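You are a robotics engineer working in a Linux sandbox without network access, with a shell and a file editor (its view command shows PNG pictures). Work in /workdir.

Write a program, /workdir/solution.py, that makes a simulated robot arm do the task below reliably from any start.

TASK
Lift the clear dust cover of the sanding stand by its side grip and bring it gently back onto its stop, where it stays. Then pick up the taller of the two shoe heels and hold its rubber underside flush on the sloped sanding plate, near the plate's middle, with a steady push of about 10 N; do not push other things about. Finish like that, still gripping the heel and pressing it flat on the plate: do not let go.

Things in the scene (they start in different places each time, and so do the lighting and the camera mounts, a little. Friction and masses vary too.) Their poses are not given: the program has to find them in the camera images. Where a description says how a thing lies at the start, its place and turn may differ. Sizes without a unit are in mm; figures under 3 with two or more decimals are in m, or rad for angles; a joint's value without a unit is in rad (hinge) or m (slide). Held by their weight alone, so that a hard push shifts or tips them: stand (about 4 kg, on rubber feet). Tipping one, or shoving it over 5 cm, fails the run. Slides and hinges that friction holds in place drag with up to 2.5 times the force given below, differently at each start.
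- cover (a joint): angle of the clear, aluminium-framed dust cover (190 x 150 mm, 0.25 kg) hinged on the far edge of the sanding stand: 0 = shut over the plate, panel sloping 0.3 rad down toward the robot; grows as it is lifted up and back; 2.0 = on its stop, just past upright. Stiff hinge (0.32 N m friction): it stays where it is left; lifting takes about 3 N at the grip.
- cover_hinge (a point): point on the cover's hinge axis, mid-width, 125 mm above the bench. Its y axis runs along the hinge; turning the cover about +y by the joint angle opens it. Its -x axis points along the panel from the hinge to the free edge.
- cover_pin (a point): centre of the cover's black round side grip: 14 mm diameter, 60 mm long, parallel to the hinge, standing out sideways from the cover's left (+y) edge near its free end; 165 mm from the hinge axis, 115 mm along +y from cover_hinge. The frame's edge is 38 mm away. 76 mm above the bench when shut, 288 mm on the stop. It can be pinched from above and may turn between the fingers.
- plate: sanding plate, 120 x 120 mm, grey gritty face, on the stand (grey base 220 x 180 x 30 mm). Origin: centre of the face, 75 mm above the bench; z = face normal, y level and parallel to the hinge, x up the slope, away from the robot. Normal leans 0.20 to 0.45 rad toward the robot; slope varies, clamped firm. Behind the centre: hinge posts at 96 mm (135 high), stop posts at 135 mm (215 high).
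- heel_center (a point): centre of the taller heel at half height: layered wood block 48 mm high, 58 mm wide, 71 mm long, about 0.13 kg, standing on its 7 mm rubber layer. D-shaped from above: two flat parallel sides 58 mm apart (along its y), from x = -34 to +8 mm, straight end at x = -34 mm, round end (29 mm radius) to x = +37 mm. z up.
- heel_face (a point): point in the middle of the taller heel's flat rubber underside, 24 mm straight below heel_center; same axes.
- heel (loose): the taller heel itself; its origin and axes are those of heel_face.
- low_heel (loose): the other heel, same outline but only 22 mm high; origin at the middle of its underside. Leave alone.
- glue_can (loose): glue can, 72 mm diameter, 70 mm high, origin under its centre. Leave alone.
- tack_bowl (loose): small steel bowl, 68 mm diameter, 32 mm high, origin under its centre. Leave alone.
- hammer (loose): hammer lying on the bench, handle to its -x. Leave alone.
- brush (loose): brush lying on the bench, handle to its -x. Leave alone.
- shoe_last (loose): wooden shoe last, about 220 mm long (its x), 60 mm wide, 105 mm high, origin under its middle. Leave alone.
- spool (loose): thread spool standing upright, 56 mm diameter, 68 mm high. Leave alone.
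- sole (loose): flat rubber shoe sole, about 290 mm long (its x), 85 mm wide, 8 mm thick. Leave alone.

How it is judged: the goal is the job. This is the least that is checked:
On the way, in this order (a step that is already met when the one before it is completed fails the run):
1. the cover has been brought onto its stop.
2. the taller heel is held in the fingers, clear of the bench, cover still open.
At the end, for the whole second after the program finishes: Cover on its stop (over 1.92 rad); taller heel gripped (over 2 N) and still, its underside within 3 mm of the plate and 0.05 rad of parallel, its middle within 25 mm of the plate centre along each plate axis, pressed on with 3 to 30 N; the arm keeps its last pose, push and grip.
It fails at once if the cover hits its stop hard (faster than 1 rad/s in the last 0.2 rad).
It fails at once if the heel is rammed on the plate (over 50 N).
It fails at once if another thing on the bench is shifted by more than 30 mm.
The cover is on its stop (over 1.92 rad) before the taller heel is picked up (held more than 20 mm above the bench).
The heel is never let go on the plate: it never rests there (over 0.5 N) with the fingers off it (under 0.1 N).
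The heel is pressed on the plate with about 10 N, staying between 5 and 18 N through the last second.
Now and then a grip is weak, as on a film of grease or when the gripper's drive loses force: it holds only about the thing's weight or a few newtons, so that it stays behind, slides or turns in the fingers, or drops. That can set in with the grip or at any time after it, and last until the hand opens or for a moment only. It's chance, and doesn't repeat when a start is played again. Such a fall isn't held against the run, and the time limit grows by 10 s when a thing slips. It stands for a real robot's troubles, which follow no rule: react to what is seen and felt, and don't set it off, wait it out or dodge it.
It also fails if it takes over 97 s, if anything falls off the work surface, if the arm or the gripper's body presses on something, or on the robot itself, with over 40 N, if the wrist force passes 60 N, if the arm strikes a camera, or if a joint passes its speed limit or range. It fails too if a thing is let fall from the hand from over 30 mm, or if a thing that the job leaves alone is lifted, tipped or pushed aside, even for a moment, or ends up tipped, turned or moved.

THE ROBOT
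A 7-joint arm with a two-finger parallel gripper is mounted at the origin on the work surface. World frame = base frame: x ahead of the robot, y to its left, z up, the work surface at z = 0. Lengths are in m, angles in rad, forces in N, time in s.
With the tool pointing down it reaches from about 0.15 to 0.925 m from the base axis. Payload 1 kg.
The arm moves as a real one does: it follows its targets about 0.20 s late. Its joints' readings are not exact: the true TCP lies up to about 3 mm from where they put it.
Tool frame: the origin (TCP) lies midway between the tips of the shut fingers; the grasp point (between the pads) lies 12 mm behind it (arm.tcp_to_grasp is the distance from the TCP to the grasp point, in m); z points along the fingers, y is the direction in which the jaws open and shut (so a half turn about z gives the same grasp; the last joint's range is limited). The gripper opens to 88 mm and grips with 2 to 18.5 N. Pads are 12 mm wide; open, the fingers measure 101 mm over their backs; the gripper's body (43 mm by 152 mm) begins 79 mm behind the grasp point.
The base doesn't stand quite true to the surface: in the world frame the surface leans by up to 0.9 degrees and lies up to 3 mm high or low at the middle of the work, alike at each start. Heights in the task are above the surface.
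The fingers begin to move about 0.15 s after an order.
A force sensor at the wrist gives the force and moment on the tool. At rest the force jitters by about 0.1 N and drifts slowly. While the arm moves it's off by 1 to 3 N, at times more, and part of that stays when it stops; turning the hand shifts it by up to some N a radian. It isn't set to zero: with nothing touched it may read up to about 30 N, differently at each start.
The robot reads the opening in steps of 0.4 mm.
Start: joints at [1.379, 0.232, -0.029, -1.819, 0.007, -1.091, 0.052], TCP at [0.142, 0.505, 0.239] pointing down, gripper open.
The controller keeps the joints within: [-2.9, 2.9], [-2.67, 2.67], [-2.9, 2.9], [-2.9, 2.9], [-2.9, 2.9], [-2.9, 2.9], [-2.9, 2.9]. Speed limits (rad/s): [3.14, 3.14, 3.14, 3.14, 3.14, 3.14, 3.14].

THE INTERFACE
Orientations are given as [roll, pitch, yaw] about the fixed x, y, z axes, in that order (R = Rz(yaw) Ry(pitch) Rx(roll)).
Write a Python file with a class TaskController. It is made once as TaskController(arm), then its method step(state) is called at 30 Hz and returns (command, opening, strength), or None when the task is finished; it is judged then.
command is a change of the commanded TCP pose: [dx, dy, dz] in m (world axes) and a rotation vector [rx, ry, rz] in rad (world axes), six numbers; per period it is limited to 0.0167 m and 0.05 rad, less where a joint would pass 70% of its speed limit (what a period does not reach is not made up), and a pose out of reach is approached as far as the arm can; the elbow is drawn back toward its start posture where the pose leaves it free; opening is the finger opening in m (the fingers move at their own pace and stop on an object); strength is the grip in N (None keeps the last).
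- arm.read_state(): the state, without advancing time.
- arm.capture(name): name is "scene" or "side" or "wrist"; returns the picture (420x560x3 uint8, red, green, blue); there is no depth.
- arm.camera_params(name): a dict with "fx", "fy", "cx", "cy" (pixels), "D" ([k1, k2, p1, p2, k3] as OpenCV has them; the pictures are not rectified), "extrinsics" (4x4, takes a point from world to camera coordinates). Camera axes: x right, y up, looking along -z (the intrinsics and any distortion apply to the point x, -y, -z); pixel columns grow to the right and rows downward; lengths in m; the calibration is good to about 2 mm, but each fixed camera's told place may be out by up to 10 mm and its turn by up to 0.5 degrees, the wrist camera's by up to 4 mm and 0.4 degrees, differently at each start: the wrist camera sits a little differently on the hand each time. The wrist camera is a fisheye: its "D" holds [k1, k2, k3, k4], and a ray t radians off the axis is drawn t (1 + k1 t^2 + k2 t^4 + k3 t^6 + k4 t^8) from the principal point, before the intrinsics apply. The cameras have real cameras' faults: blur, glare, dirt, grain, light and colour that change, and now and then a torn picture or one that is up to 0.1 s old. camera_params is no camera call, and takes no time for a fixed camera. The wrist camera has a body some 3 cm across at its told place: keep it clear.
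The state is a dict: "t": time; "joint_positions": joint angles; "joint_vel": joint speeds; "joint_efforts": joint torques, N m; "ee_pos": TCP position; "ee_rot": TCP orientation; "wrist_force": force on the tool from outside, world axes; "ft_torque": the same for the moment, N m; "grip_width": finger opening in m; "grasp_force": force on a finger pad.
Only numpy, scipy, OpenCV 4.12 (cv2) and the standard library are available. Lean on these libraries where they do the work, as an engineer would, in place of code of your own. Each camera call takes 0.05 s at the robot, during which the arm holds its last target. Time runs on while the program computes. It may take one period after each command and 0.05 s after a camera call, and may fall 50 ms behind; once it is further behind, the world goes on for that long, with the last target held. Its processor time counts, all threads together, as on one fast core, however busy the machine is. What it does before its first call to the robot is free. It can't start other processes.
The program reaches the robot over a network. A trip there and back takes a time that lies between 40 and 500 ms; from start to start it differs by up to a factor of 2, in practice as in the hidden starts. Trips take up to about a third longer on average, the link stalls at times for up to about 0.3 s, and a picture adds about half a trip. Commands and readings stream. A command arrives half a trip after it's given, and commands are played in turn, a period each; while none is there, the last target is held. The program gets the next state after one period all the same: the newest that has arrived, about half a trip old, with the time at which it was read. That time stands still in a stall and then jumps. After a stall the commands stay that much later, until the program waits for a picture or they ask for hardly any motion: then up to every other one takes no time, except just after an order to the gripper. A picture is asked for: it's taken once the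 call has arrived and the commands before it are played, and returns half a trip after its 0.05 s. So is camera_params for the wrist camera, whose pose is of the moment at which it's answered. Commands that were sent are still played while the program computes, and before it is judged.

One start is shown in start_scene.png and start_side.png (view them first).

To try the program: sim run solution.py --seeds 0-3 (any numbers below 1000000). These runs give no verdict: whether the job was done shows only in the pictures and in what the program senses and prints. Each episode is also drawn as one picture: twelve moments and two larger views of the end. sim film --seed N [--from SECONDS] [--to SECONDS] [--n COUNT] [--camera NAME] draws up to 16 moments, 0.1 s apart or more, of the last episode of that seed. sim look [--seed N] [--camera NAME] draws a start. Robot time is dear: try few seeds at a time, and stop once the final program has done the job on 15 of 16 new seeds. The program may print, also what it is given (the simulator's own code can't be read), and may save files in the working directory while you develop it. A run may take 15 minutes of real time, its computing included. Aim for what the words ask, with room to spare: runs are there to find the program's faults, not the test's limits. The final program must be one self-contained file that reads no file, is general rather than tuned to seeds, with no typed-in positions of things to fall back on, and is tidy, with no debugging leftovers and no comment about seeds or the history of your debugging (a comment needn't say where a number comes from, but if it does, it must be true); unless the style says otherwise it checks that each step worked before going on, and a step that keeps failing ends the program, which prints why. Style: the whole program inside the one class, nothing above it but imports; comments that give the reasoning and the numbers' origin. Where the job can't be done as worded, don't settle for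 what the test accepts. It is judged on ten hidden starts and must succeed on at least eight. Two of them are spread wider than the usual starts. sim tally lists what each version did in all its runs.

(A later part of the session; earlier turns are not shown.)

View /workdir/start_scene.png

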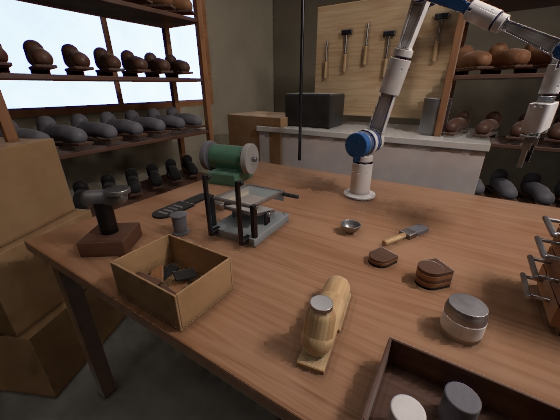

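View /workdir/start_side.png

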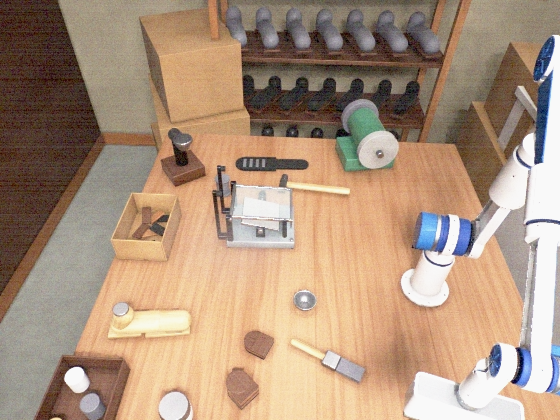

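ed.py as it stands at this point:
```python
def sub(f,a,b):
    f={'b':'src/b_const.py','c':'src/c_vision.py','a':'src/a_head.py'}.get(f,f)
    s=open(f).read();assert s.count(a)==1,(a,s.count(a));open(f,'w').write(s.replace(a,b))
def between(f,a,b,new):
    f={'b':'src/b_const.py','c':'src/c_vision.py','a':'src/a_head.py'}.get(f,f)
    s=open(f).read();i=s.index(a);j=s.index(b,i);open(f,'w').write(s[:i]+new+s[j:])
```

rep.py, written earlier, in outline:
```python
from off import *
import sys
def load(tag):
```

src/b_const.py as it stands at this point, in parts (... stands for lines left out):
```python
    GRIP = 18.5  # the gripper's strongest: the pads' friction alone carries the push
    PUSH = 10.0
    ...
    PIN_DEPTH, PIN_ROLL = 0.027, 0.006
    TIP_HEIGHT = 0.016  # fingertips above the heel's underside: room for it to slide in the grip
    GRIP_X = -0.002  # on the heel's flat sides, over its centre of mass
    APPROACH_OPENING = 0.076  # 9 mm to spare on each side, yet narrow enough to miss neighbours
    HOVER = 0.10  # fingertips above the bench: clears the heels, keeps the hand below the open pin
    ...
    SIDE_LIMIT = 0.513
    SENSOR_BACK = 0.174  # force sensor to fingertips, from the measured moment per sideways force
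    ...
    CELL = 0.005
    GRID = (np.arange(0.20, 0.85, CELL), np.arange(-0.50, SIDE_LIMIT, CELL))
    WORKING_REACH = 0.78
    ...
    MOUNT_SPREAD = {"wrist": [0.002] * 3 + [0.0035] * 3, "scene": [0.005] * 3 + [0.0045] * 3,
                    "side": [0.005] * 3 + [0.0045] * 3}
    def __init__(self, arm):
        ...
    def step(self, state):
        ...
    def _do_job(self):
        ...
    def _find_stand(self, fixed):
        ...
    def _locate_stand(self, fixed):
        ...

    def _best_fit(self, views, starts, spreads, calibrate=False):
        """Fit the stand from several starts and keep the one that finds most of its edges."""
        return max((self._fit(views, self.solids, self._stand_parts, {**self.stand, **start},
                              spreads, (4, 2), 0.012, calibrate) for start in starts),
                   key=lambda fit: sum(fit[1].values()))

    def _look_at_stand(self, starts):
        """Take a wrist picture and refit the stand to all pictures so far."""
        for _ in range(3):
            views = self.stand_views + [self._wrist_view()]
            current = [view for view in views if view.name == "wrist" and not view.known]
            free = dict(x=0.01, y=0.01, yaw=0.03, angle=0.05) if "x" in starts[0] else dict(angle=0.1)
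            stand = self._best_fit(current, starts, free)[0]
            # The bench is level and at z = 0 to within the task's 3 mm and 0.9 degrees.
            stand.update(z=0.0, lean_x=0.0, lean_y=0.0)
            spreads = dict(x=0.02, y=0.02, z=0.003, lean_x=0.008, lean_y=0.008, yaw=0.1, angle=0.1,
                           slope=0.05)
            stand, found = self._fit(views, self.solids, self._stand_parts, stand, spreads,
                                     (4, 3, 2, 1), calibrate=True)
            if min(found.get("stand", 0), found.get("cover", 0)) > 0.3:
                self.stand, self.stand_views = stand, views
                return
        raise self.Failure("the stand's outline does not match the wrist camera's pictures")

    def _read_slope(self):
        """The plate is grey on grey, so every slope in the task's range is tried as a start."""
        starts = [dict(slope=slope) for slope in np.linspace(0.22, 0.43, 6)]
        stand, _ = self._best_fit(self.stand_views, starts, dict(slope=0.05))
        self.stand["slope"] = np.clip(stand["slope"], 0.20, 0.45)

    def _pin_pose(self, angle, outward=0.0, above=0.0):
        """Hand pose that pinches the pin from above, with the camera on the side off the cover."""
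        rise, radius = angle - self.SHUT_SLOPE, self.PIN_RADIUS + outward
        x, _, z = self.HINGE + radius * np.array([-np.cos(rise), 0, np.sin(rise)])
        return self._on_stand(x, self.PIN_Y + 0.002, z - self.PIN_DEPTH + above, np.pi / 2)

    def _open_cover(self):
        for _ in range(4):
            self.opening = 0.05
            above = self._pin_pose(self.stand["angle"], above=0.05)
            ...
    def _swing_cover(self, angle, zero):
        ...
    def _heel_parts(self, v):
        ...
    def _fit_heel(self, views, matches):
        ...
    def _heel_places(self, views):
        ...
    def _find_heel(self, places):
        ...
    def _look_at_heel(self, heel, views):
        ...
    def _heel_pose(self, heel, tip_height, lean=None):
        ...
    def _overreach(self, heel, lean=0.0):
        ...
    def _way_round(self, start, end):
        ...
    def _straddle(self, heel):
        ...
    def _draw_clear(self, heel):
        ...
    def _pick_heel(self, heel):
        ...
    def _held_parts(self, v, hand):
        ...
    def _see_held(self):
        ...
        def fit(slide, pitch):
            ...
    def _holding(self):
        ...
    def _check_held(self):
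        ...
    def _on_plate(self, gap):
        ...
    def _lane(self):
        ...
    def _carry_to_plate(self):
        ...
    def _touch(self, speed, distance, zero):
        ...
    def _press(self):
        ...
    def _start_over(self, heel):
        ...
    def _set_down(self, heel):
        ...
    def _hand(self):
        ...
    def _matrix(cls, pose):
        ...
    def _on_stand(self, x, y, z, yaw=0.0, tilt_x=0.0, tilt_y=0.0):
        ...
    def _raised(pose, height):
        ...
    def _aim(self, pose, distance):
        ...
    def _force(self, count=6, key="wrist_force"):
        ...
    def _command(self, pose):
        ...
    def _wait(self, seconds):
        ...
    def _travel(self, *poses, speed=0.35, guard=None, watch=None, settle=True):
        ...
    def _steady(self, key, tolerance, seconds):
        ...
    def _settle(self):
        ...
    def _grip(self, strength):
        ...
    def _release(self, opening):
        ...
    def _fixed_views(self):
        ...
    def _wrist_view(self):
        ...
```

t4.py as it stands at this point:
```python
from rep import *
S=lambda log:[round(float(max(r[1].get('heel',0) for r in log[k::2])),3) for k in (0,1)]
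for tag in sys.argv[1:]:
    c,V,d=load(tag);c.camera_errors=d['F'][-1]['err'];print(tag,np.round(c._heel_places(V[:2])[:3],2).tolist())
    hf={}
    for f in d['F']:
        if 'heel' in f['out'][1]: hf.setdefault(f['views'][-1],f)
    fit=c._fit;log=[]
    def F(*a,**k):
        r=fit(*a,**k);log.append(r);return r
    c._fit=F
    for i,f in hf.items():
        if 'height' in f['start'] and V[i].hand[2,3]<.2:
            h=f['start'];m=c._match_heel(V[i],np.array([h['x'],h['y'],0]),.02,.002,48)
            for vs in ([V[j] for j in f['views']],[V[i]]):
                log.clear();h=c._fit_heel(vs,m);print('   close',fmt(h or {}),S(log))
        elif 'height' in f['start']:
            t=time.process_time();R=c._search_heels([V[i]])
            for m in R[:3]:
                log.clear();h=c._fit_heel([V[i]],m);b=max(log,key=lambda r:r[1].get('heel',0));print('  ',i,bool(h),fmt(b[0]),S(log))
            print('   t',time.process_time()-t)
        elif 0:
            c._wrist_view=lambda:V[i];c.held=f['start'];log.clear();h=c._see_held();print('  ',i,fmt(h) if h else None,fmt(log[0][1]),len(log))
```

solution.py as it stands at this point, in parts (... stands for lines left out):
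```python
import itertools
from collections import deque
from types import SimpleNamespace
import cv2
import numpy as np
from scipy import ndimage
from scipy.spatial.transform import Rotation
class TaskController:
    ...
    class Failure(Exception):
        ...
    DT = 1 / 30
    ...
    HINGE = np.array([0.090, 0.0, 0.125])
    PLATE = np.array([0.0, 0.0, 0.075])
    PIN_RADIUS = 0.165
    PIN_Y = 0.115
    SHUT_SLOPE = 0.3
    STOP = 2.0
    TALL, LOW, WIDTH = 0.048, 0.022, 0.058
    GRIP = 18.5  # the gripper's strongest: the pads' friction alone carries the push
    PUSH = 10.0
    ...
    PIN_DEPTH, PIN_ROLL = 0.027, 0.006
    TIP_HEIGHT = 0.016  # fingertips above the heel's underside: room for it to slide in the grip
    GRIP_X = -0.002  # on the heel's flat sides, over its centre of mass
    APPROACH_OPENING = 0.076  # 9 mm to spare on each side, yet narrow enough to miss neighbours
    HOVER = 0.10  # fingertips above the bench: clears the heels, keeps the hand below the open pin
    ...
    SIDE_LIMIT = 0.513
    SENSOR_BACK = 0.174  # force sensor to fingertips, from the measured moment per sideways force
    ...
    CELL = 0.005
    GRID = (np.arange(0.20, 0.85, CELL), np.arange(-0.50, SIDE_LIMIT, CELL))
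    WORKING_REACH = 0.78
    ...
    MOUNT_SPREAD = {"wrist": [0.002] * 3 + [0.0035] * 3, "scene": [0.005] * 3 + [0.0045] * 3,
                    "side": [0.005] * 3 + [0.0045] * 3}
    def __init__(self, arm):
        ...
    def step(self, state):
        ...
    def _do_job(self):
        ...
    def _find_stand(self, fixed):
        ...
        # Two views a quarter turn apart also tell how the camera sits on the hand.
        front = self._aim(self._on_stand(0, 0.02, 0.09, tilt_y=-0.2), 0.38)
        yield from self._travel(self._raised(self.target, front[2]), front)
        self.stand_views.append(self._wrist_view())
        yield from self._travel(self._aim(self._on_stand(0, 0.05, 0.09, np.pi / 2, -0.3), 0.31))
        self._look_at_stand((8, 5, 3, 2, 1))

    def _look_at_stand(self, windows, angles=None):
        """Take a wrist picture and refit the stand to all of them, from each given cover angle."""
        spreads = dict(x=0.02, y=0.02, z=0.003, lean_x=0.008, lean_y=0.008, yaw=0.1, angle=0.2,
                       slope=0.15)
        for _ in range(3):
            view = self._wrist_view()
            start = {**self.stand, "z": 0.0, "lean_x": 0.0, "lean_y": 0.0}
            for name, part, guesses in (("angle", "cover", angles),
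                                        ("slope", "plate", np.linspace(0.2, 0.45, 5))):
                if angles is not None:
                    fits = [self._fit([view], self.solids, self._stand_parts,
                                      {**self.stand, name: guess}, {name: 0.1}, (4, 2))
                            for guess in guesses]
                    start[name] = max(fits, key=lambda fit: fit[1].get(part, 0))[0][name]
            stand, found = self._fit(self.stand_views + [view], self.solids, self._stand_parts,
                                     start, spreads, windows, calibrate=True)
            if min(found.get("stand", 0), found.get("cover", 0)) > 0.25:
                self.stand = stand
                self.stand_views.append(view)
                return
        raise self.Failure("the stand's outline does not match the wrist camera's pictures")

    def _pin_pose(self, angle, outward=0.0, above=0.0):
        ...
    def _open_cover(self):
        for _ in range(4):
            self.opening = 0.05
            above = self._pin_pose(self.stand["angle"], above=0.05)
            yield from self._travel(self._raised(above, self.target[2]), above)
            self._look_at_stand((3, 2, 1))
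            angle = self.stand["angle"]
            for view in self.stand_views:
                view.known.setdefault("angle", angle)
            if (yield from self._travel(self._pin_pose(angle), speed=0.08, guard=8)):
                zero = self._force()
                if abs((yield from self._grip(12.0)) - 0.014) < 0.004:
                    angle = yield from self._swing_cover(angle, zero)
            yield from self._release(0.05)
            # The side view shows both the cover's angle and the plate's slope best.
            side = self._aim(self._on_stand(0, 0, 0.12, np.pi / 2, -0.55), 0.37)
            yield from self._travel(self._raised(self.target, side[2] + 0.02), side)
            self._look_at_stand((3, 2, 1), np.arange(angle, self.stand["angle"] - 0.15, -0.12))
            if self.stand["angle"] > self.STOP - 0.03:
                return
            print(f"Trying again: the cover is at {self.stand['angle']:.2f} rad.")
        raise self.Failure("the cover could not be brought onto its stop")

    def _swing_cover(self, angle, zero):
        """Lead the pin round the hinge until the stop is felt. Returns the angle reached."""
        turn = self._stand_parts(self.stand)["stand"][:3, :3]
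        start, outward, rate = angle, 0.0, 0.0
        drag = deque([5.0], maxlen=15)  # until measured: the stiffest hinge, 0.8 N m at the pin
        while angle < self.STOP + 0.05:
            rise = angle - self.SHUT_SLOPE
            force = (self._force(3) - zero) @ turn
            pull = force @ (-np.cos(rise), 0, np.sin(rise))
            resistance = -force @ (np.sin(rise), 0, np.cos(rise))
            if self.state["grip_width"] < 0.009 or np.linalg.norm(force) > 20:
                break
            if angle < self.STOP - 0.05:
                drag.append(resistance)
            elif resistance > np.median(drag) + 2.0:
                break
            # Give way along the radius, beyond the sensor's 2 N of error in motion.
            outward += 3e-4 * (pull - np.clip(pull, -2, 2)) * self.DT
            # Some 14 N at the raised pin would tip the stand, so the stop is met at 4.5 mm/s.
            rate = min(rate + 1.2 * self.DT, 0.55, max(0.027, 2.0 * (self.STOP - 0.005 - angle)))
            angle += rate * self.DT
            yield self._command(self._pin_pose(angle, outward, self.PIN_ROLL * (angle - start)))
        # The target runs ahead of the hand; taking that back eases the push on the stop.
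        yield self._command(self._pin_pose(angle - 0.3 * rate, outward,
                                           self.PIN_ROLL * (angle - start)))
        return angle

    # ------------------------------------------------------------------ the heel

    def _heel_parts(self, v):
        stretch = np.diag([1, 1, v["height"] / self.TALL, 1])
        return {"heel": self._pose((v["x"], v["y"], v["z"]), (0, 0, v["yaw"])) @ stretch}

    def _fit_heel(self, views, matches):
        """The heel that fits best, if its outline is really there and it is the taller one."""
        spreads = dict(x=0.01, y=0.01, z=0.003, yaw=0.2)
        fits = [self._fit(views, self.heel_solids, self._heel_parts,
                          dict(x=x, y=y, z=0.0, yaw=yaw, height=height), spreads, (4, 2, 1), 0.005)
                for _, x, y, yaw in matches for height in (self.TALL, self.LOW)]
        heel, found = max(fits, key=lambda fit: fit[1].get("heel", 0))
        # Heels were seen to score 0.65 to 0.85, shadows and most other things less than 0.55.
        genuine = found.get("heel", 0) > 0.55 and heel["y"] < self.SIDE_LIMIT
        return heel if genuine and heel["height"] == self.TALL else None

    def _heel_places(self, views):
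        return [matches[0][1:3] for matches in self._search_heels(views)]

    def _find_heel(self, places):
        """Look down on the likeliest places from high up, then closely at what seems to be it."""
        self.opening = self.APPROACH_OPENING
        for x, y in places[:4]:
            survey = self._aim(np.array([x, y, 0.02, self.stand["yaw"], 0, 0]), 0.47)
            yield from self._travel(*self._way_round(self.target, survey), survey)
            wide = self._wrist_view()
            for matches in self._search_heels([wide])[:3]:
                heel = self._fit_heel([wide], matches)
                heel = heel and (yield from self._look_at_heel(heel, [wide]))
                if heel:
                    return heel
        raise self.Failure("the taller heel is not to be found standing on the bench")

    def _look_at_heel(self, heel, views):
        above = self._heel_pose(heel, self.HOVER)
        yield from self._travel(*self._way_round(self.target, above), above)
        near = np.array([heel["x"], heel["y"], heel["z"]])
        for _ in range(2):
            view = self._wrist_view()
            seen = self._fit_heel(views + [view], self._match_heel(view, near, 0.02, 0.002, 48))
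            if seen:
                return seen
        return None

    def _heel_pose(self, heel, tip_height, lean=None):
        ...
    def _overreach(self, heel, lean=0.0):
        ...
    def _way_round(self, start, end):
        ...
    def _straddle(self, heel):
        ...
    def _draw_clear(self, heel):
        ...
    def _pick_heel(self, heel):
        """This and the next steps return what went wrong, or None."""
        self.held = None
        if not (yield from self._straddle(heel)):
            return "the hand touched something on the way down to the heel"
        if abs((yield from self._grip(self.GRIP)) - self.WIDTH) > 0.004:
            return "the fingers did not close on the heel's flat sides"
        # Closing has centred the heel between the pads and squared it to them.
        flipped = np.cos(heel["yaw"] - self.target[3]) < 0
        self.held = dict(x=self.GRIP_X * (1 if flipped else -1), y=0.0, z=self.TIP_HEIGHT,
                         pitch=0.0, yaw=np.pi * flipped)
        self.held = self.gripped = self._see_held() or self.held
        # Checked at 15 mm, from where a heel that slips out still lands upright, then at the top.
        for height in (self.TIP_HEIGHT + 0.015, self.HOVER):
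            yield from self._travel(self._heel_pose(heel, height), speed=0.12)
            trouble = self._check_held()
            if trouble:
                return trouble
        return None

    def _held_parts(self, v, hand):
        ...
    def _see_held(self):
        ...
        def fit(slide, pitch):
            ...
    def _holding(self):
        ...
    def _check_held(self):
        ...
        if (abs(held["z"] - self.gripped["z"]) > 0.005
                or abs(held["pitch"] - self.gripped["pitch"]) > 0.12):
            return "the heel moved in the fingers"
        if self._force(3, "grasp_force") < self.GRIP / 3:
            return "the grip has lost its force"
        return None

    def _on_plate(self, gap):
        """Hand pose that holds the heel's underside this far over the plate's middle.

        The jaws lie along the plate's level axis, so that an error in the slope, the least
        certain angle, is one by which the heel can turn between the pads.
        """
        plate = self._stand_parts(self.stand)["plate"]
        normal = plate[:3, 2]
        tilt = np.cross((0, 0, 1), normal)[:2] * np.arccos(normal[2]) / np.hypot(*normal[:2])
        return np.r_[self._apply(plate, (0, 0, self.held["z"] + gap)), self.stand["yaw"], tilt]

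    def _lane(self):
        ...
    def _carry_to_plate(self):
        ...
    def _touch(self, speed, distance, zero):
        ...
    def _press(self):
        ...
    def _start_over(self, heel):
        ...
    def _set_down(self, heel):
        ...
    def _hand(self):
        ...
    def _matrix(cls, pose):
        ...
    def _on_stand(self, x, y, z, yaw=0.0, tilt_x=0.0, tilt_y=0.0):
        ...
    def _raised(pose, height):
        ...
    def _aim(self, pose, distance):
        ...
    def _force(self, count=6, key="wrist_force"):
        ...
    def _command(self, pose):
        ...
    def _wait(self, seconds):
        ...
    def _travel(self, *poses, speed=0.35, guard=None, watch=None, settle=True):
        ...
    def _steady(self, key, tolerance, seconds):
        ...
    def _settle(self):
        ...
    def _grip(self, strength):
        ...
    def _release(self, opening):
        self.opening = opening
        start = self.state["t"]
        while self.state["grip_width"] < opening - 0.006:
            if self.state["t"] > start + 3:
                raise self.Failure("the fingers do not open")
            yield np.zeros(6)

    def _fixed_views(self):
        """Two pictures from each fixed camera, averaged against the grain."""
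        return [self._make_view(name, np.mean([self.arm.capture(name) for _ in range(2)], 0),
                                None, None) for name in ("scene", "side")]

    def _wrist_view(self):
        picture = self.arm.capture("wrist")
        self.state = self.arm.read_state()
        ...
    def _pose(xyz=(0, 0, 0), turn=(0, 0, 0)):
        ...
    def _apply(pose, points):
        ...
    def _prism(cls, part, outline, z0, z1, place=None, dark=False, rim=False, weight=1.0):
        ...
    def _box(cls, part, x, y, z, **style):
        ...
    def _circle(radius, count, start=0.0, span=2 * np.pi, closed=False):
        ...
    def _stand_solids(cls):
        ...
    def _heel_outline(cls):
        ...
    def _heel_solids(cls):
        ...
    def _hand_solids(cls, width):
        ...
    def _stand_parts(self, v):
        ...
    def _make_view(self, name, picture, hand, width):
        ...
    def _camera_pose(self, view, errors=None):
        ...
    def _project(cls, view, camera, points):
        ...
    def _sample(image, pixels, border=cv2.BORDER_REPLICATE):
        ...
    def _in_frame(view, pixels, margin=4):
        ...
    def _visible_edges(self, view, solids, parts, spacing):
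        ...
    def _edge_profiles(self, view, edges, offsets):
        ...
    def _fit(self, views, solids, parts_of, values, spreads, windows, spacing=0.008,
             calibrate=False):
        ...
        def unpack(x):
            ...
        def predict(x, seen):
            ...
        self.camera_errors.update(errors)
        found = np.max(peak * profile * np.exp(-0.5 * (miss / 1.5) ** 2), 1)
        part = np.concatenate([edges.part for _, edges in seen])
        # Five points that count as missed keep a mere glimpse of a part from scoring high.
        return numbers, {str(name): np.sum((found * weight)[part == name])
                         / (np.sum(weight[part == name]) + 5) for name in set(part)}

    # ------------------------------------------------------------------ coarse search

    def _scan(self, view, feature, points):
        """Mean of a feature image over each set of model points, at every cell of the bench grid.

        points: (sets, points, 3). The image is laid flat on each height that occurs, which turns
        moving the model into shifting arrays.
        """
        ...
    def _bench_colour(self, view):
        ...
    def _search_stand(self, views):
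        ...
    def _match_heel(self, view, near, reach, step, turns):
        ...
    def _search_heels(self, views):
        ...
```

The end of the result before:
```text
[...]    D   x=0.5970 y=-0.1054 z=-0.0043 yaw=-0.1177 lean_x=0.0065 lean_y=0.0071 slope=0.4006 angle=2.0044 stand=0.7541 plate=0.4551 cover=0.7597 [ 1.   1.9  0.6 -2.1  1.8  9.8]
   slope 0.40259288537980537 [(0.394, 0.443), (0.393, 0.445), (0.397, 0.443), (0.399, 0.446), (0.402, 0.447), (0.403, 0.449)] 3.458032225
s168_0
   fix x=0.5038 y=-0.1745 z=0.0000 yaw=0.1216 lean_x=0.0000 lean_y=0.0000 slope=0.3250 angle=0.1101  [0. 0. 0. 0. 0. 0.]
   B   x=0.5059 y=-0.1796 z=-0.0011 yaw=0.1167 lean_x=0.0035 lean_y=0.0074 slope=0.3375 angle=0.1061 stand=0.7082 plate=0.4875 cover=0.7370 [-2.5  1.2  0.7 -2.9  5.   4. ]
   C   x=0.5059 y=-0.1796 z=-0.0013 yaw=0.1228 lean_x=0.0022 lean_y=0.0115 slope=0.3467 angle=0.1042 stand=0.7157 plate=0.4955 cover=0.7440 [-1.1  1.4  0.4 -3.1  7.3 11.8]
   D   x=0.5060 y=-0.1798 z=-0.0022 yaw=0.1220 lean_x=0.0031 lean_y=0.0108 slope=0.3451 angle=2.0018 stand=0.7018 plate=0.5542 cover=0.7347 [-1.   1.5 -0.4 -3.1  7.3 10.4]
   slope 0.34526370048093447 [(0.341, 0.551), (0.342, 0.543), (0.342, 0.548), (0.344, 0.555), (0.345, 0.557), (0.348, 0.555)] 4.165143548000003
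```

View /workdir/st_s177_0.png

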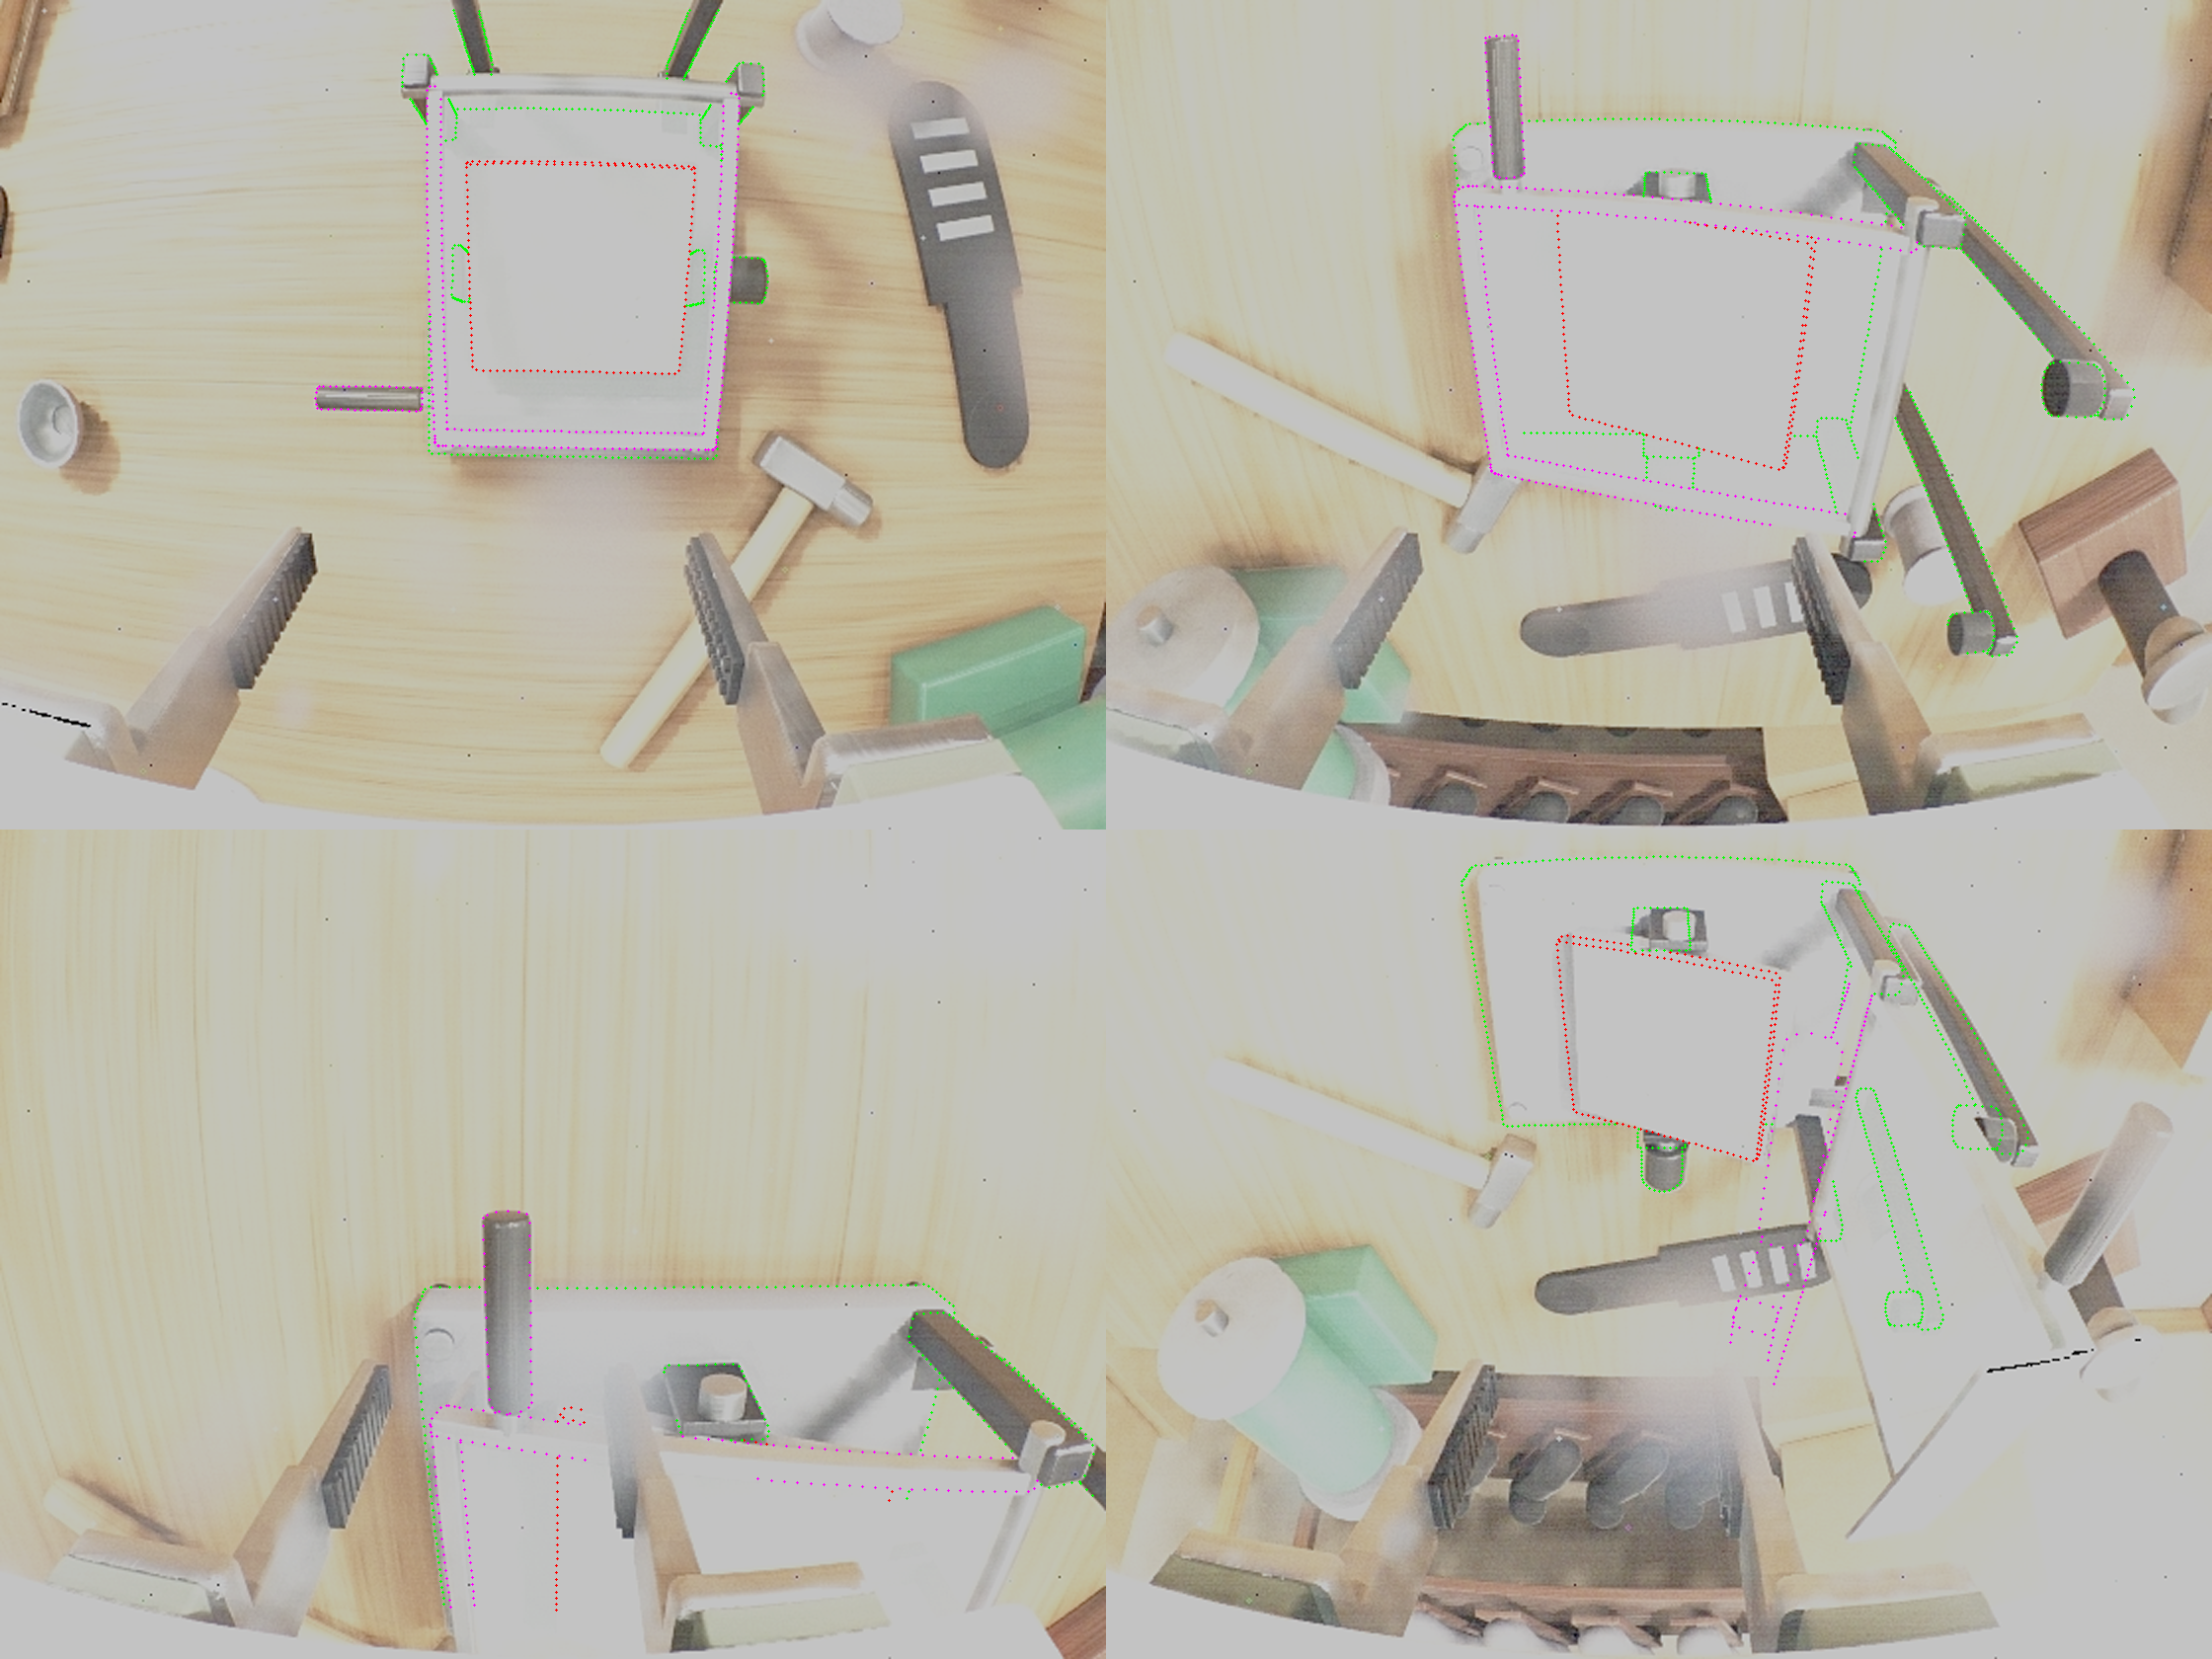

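```bash
cd /workdir; python3 - <<'E'
from ed import *
between('b','    def _look_at_stand','    def _read_slope','''    def _look_at_stand(self, starts):
        """Take a wrist picture, and fit the stand and the cameras' mounts to all pictures."""
        for _ in range(3):
            views = self.stand_views + [self._wrist_view()]
            current = [view for view in views if view.name == "wrist" and not view.known]
            stand, _ = self._best_fit(current, starts, dict(x=0.01, y=0.01, yaw=0.03, angle=0.05))
            # The bench is level and at z = 0 to within the task's 3 mm and 0.9 degrees.
            stand.update(z=0.0, lean_x=0.0, lean_y=0.0)
            spreads = dict(x=0.02, y=0.02, z=0.003, lean_x=0.008, lean_y=0.008, yaw=0.1, angle=0.1,
                           slope=0.05)
            stand, found = self._fit(views, self.solids, self._stand_parts, stand, spreads,
                                     (4, 3, 2, 1), calibrate=True)
            if min(found.get("stand", 0), found.get("cover", 0)) > 0.3:
                self.stand, self.stand_views = stand, views
                return
        raise self.Failure("the stand's outline does not match the wrist camera's pictures")

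    def _look_at_cover(self, angles):
        """See at which of these angles the cover was left, and whether the stand moved with it."""
        for view in self.stand_views:
            view.known = view.known or {k: v for k, v in self.stand.items() if k != "slope"}
        views = [self._wrist_view(), *self._fixed_views(1)]
        shift = dict(x=0.005, y=0.005, yaw=0.02)
        stand, _ = self._best_fit(views, [dict(angle=a) for a in angles], dict(shift, angle=0.1))
        self.stand, _ = self._fit(views, self.solids, self._stand_parts, stand,
                                  dict(shift, angle=0.1), (6, 4, 2, 1))
        self.stand_views += views

''')
between('b','''            angle = self.stand["angle"]
            for view''','''            if self.stand["angle"] > self.STOP - 0.03''','''            start = angle = self.stand["angle"]
            if (yield from self._travel(self._pin_pose(angle), speed=0.08, guard=8)):
                zero = self._force()
                yield from self._grip(12.0)
                if self._pinching():
                    angle = yield from self._swing_cover(angle, zero)
            # A pin that slipped out may have left the cover anywhere on the way.
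            lowest = angle - 0.1 if self._pinching() else start - 0.1
            yield from self._release(0.05)
            # The side view shows both the cover's angle and the plate's slope best.
            side = self._aim(self._on_stand(0, 0, 0.12, np.pi / 2, -0.55), 0.37)
            yield from self._travel(self._raised(self.target, side[2] + 0.02), side)
            self._look_at_cover(np.arange(angle, lowest, -0.08))
''')
sub('b','''    def _swing_cover''','''    def _pinching(self):
        return abs(self.state["grip_width"] - 0.014) < 0.004  # the pin's diameter

    def _swing_cover''')
sub('b','''self.state["grip_width"] < 0.009 or np.linalg.norm(force) > 20''','''not self._pinching() or np.linalg.norm(force) > 16''')
sub('b','''            # Some 14 N at the raised pin would tip the stand, so the stop is met at 4.5 mm/s.
            rate = min(rate + 1.2 * self.DT, 0.55, max(0.027, 2.0 * (self.STOP - 0.005 - angle)))''','''            # Some 14 N at the raised pin would shift the stand, so the swing waits for a radial
            # load to ease, and meets the stop at 4.5 mm/s.
            rate = min(rate + 1.2 * self.DT, np.interp(abs(pull), (4, 8), (0.55, 0.1)),
                       max(0.027, 2.0 * (self.STOP - 0.005 - angle)))''')
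sub('b','''    def _fixed_views(self):
        """Two pictures from each fixed camera, averaged against the grain."""
        return [self._make_view(name, np.mean([self.arm.capture(name) for _ in range(2)], 0),''','''    def _fixed_views(self, count=2):
        """A view from each fixed camera, averaged over some pictures against the grain."""
        return [self._make_view(name, np.mean([self.arm.capture(name) for _ in range(count)], 0),''')
# heel: close view
between('b','    def _fit_heel','    def _heel_places','''    def _fit_heel(self, views, matches, least):
        """The heel that fits best, if it is the taller one and that share of its outline shows."""
        spreads = dict(x=0.01, y=0.01, z=0.003, yaw=0.2)
        fits = [self._fit(views, self.heel_solids, self._heel_parts,
                          dict(x=x, y=y, z=0.0, yaw=yaw, height=height), spreads, (4, 2, 1), 0.005)
                for _, x, y, yaw in matches for height in (self.TALL, self.LOW)]
        heel, found = max(fits, key=lambda fit: fit[1].get("heel", 0))
        genuine = found.get("heel", 0) > least and heel["y"] < self.SIDE_LIMIT
        return heel if genuine and heel["height"] == self.TALL else None

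''')
sub('b','''                heel = self._fit_heel([wide], matches)
''','''                # Heels were seen to score 0.55 to 0.85, shadows and clutter mostly less.
                heel = self._fit_heel([wide], matches, 0.53)
''')
sub('b','''            seen = self._fit_heel(views + [view], self._match_heel(view, near, 0.02, 0.002, 48))
''','''            # Close up, glare on its top can spoil the match, so where it was is tried as well.
            matches = [(0, heel["x"], heel["y"], heel["yaw"]),
                       *self._match_heel(view, near, 0.02, 0.002, 48)]
            seen = self._fit_heel(views + [view], matches, 0.45)
''')
between('b','        # Closing has centred the heel','    def _on_plate','''        self.gripped = self._wrist_view()
        self.gripped.turned = np.cos(heel["yaw"] - self.target[3]) < 0
        # Checked at 15 mm, from where a heel that slips out still lands upright, then at the top.
        for height in (self.TIP_HEIGHT + 0.015, self.HOVER):
            yield from self._travel(self._heel_pose(heel, height), speed=0.12)
            trouble = self._check_held()
            if trouble:
                return trouble
        return None

    def _holding(self):
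        return abs(self.state["grip_width"] - self.WIDTH) < 0.006

    def _check_held(self):
        if not self._holding():
            return "the heel left the fingers"
        slide, pitch = self._slip_in_hand(self.gripped, self._wrist_view())
        self.proud = self.TIP_HEIGHT + slide + 0.037 * abs(np.sin(pitch))
        if abs(slide) > 0.005 or abs(pitch) > 0.1:
            return "the heel moved in the fingers"
        if self._force(3, "grasp_force") < self.GRIP / 3:
            return "the grip has lost its force"
        return None

''')
sub('c','''    # ------------------------------------------------------------------ coarse search
''','''    def _slip_in_hand(self, before, now):
        """How far the held heel has slid out and pitched between the pads, going by its grain.

        The heel and the camera move together, so its layers and grain stay put in the picture
        unless it slips. A move is believed only if it matches clearly better than none.
        """
        top = [(x, y, self.TALL) for x in np.arange(-0.034, 0.03, 0.001)
               for y in np.arange(-0.02, 0.021, 0.004)]
        across = np.arange(-0.022, 0.023, 0.002)
        end = np.full(len(across), -0.034) if before.turned else 0.008 + np.sqrt(0.029**2 - across**2)
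        wall = [(x, y, z) for x, y in zip(end, across) for z in np.arange(0, self.TALL, 0.002)]
        # In the hand's frame, from the middle of the pads' contact, about which the heel turns.
        middle = (self.TALL + self.TIP_HEIGHT) / 2
        points = (np.array(top + wall) - (self.GRIP_X, 0, middle)) * (-1 if before.turned else 1, 1, -1)

        def detail(view, moves):
            light = np.ascontiguousarray(view.channels[..., 0])
            fine = cv2.GaussianBlur(light, (0, 0), 1.5) - cv2.GaussianBlur(light, (0, 0), 5)
            placed = np.array([self._apply(view.hand @ self._pose(
                (0, 0, self.TIP_HEIGHT - middle + slide), (0, pitch, 0)), points)
                for slide, pitch in moves])
            values = self._sample(np.tanh(fine / 0.05),
                                  self._project(view, self._camera_pose(view), placed))
            values -= values.mean(1, keepdims=True)
            return values / (np.linalg.norm(values, axis=1, keepdims=True) + 1e-9)

        moves = [(0.0, 0.0), *itertools.product(np.arange(-0.012, 0.029, 0.002),
                                                np.arange(-0.4, 0.41, 0.04))]
        likeness = detail(now, moves) @ detail(before, moves[:1])[0]
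        best = np.argmax(likeness)
        self.dbg = likeness[0], likeness[best], moves[best]
        return moves[best if likeness[best] > max(0.4, likeness[0] + 0.15) else 0]

    # ------------------------------------------------------------------ coarse search
''')
E
cat > t6.py <<'E'
from rep import *
for tag in sys.argv[1:]:
    c,V,d=load(tag);c.camera_errors=d['F'][-1]['err'];ref=None;print(tag)
    hf={}
    for f in d['F']:
        if 'heel' in f['out'][1]: hf.setdefault(f['views'][-1],f)
    for i,f in hf.items():
        if 'pitch' in f['free']:
            if ref is None: ref=V[i];ref.turned=f['start']['yaw']>1;continue
            t=time.process_time();r=c._slip_in_hand(ref,V[i]);print('  ',i,np.array(r),np.hstack(c.dbg),round(time.process_time()-t,2))
        else: ref=None
E
python3 t6.py s1_1 s0_0 s2_0 s3_0 s3_1 s168_0 s177_0 s122_0
python3 - <<'E'
from ed import *
s=open('t4.py').read().replace('c._fit_heel(vs,m)','c._fit_heel(vs,[(0,h0["x"],h0["y"],h0["yaw"])]+m,.45)').replace("h=f['start'];","h=h0=f['start'];").replace('c._fit_heel([V[i]],m)','c._fit_heel([V[i]],m,.53)');open('t4.py','w').write(s)
E
python3 t4.py s122_0 s168_0 s177_0
```

```text
s1_1
   9 [0. 0.] [0.97 0.97 0.   0.  ] 0.16
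   10 [0. 0.] [0.829 0.829 0.    0.   ] 0.38
   11 [0. 0.] [ 0.6688  0.7467 -0.002  -0.    ] 0.36
s0_0
   10 [0. 0.] [0.9836 0.9836 0.     0.    ] 0.09
   11 [0. 0.] [0.926 0.926 0.    0.   ] 0.32
   12 [0. 0.] [0.6478 0.6478 0.     0.    ] 0.37
s2_0
   9 [0. 0.] [0.9671 0.9671 0.     0.    ] 0.1
   10 [0. 0.] [0.9307 0.9307 0.     0.    ] 0.38
   11 [0. 0.] [0.5902 0.5902 0.     0.    ] 0.35
s3_0
   9 [0. 0.] [0.9607 0.9607 0.     0.    ] 0.09
   10 [0. 0.] [0.8449 0.8449 0.     0.    ] 0.34
   11 [0. 0.] [ 0.6114  0.6288  0.     -0.04  ] 0.32
s3_1
   10 [ 0.014 -0.   ] [-0.0649  0.8999  0.014  -0.    ] 0.1
   11 [ 0.014 -0.   ] [-0.0786  0.888   0.014  -0.    ] 0.29
   14 [0. 0.] [0.9462 0.9462 0.     0.    ] 0.42
   15 [0. 0.] [0.8399 0.8399 0.     0.    ] 0.27
   16 [0. 0.] [0.6349 0.6349 0.     0.    ] 0.29
s168_0
   10 [0. 0.] [0.9499 0.9499 0.     0.    ] 0.07
   11 [0. 0.] [0.8756 0.8756 0.     0.    ] 0.25
   12 [0. 0.] [0.7893 0.7893 0.     0.    ] 0.24
s177_0
   10 [ 0.014 -0.   ] [ 0.0587  0.8234  0.014  -0.    ] 0.09
   11 [ 0.016 -0.   ] [ 0.0742  0.8307  0.016  -0.    ] 0.3
   14 [0. 0.] [0.9837 0.9837 0.     0.    ] 0.35
   15 [0. 0.] [0.9788 0.9788 0.     0.    ] 0.42
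   16 [0. 0.] [0.8445 0.8445 0.     0.    ] 0.4
s122_0
   12 [0. 0.] [0.9367 0.9367 0.     0.    ] 0.08
   13 [0. 0.] [0.8835 0.8835 0.     0.    ] 0.34
   14 [0. 0.] [ 0.2858  0.3294  0.002  -0.    ] 0.32
   15 [0. 0.] [0.8923 0.8923 0.     0.    ] 0.27
s122_0 [[0.38, 0.44], [0.52, 0.17], [0.58, -0.26]]
   6 False x=0.5232 y=0.1769 z=0.0007 yaw=-0.6513 height=0.0220 [0.446, 0.722]
   6 True x=0.3932 y=0.4516 z=-0.0000 yaw=-1.4752 height=0.0480 [0.557, 0.501]
   6 False x=0.3411 y=0.2528 z=-0.0003 yaw=-0.1912 height=0.0220 [0.299, 0.387]
   t 0.6521798939999999
   close  [0.379, 0.377]
   close  [0.278, 0.271]
   close  [0.374, 0.328]
   close  [0.273, 0.296]
   9 True x=0.3944 y=0.4505 z=-0.0000 yaw=-1.4395 height=0.0480 [0.755, 0.606]
   9 False x=0.5253 y=0.1722 z=-0.0003 yaw=-0.6321 height=0.0220 [0.596, 0.754]
   t 0.4581743469999999
   close  [0.432, 0.476]
   close  [0.389, 0.351]
   close  [0.283, 0.232]
   close  [0.283, 0.232]
   close  [0.429, 0.398]
   close  [0.429, 0.398]
s168_0 [[0.47, 0.24], [0.43, 0.02], [0.78, -0.19]]
   6 False x=0.4738 y=0.2358 z=-0.0002 yaw=-0.3060 height=0.0220 [0.653, 0.798]
   6 True x=0.5316 y=0.4551 z=-0.0002 yaw=-2.5875 height=0.0480 [0.7, 0.556]
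   6 False x=0.4561 y=0.0488 z=0.0000 yaw=1.0035 height=0.0220 [0.262, 0.272]
   t 0.7164223490000001
   close x=0.5312 y=0.4533 z=-0.0000 yaw=-2.5953 height=0.0480 [0.61, 0.478]
   close x=0.5305 y=0.4532 z=-0.0024 yaw=-2.5982 height=0.0480 [0.591, 0.416]
   close x=0.5304 y=0.4238 z=-0.0023 yaw=-2.5954 height=0.0480 [0.697, 0.483]
   close x=0.5304 y=0.4238 z=-0.0023 yaw=-2.5954 height=0.0480 [0.697, 0.483]
s177_0 [[0.37, 0.46], [0.36, 0.47], [0.52, 0.2]]
   6 True x=0.3844 y=0.4753 z=-0.0003 yaw=2.3329 height=0.0480 [0.845, 0.736]
   6 False x=0.5062 y=0.2118 z=0.0002 yaw=1.4127 height=0.0220 [0.316, 0.316]
   6 False x=0.2892 y=0.3366 z=-0.0014 yaw=-0.9325 height=0.0220 [0.434, 0.521]
   t 0.8999876460000005
   close x=0.3838 y=0.4748 z=-0.0028 yaw=2.3407 height=0.0480 [0.663, 0.605]
   close x=0.3855 y=0.4707 z=0.0006 yaw=2.3375 height=0.0480 [0.634, 0.556]
   close x=0.3868 y=0.4321 z=0.0014 yaw=2.3509 height=0.0480 [0.675, 0.529]
   close x=0.3868 y=0.4321 z=0.0014 yaw=2.3509 height=0.0480 [0.675, 0.529]
   close x=0.3862 y=0.4336 z=0.0005 yaw=2.3629 height=0.0480 [0.634, 0.549]
   close x=0.3862 y=0.4336 z=0.0005 yaw=2.3629 height=0.0480 [0.634, 0.549]
```

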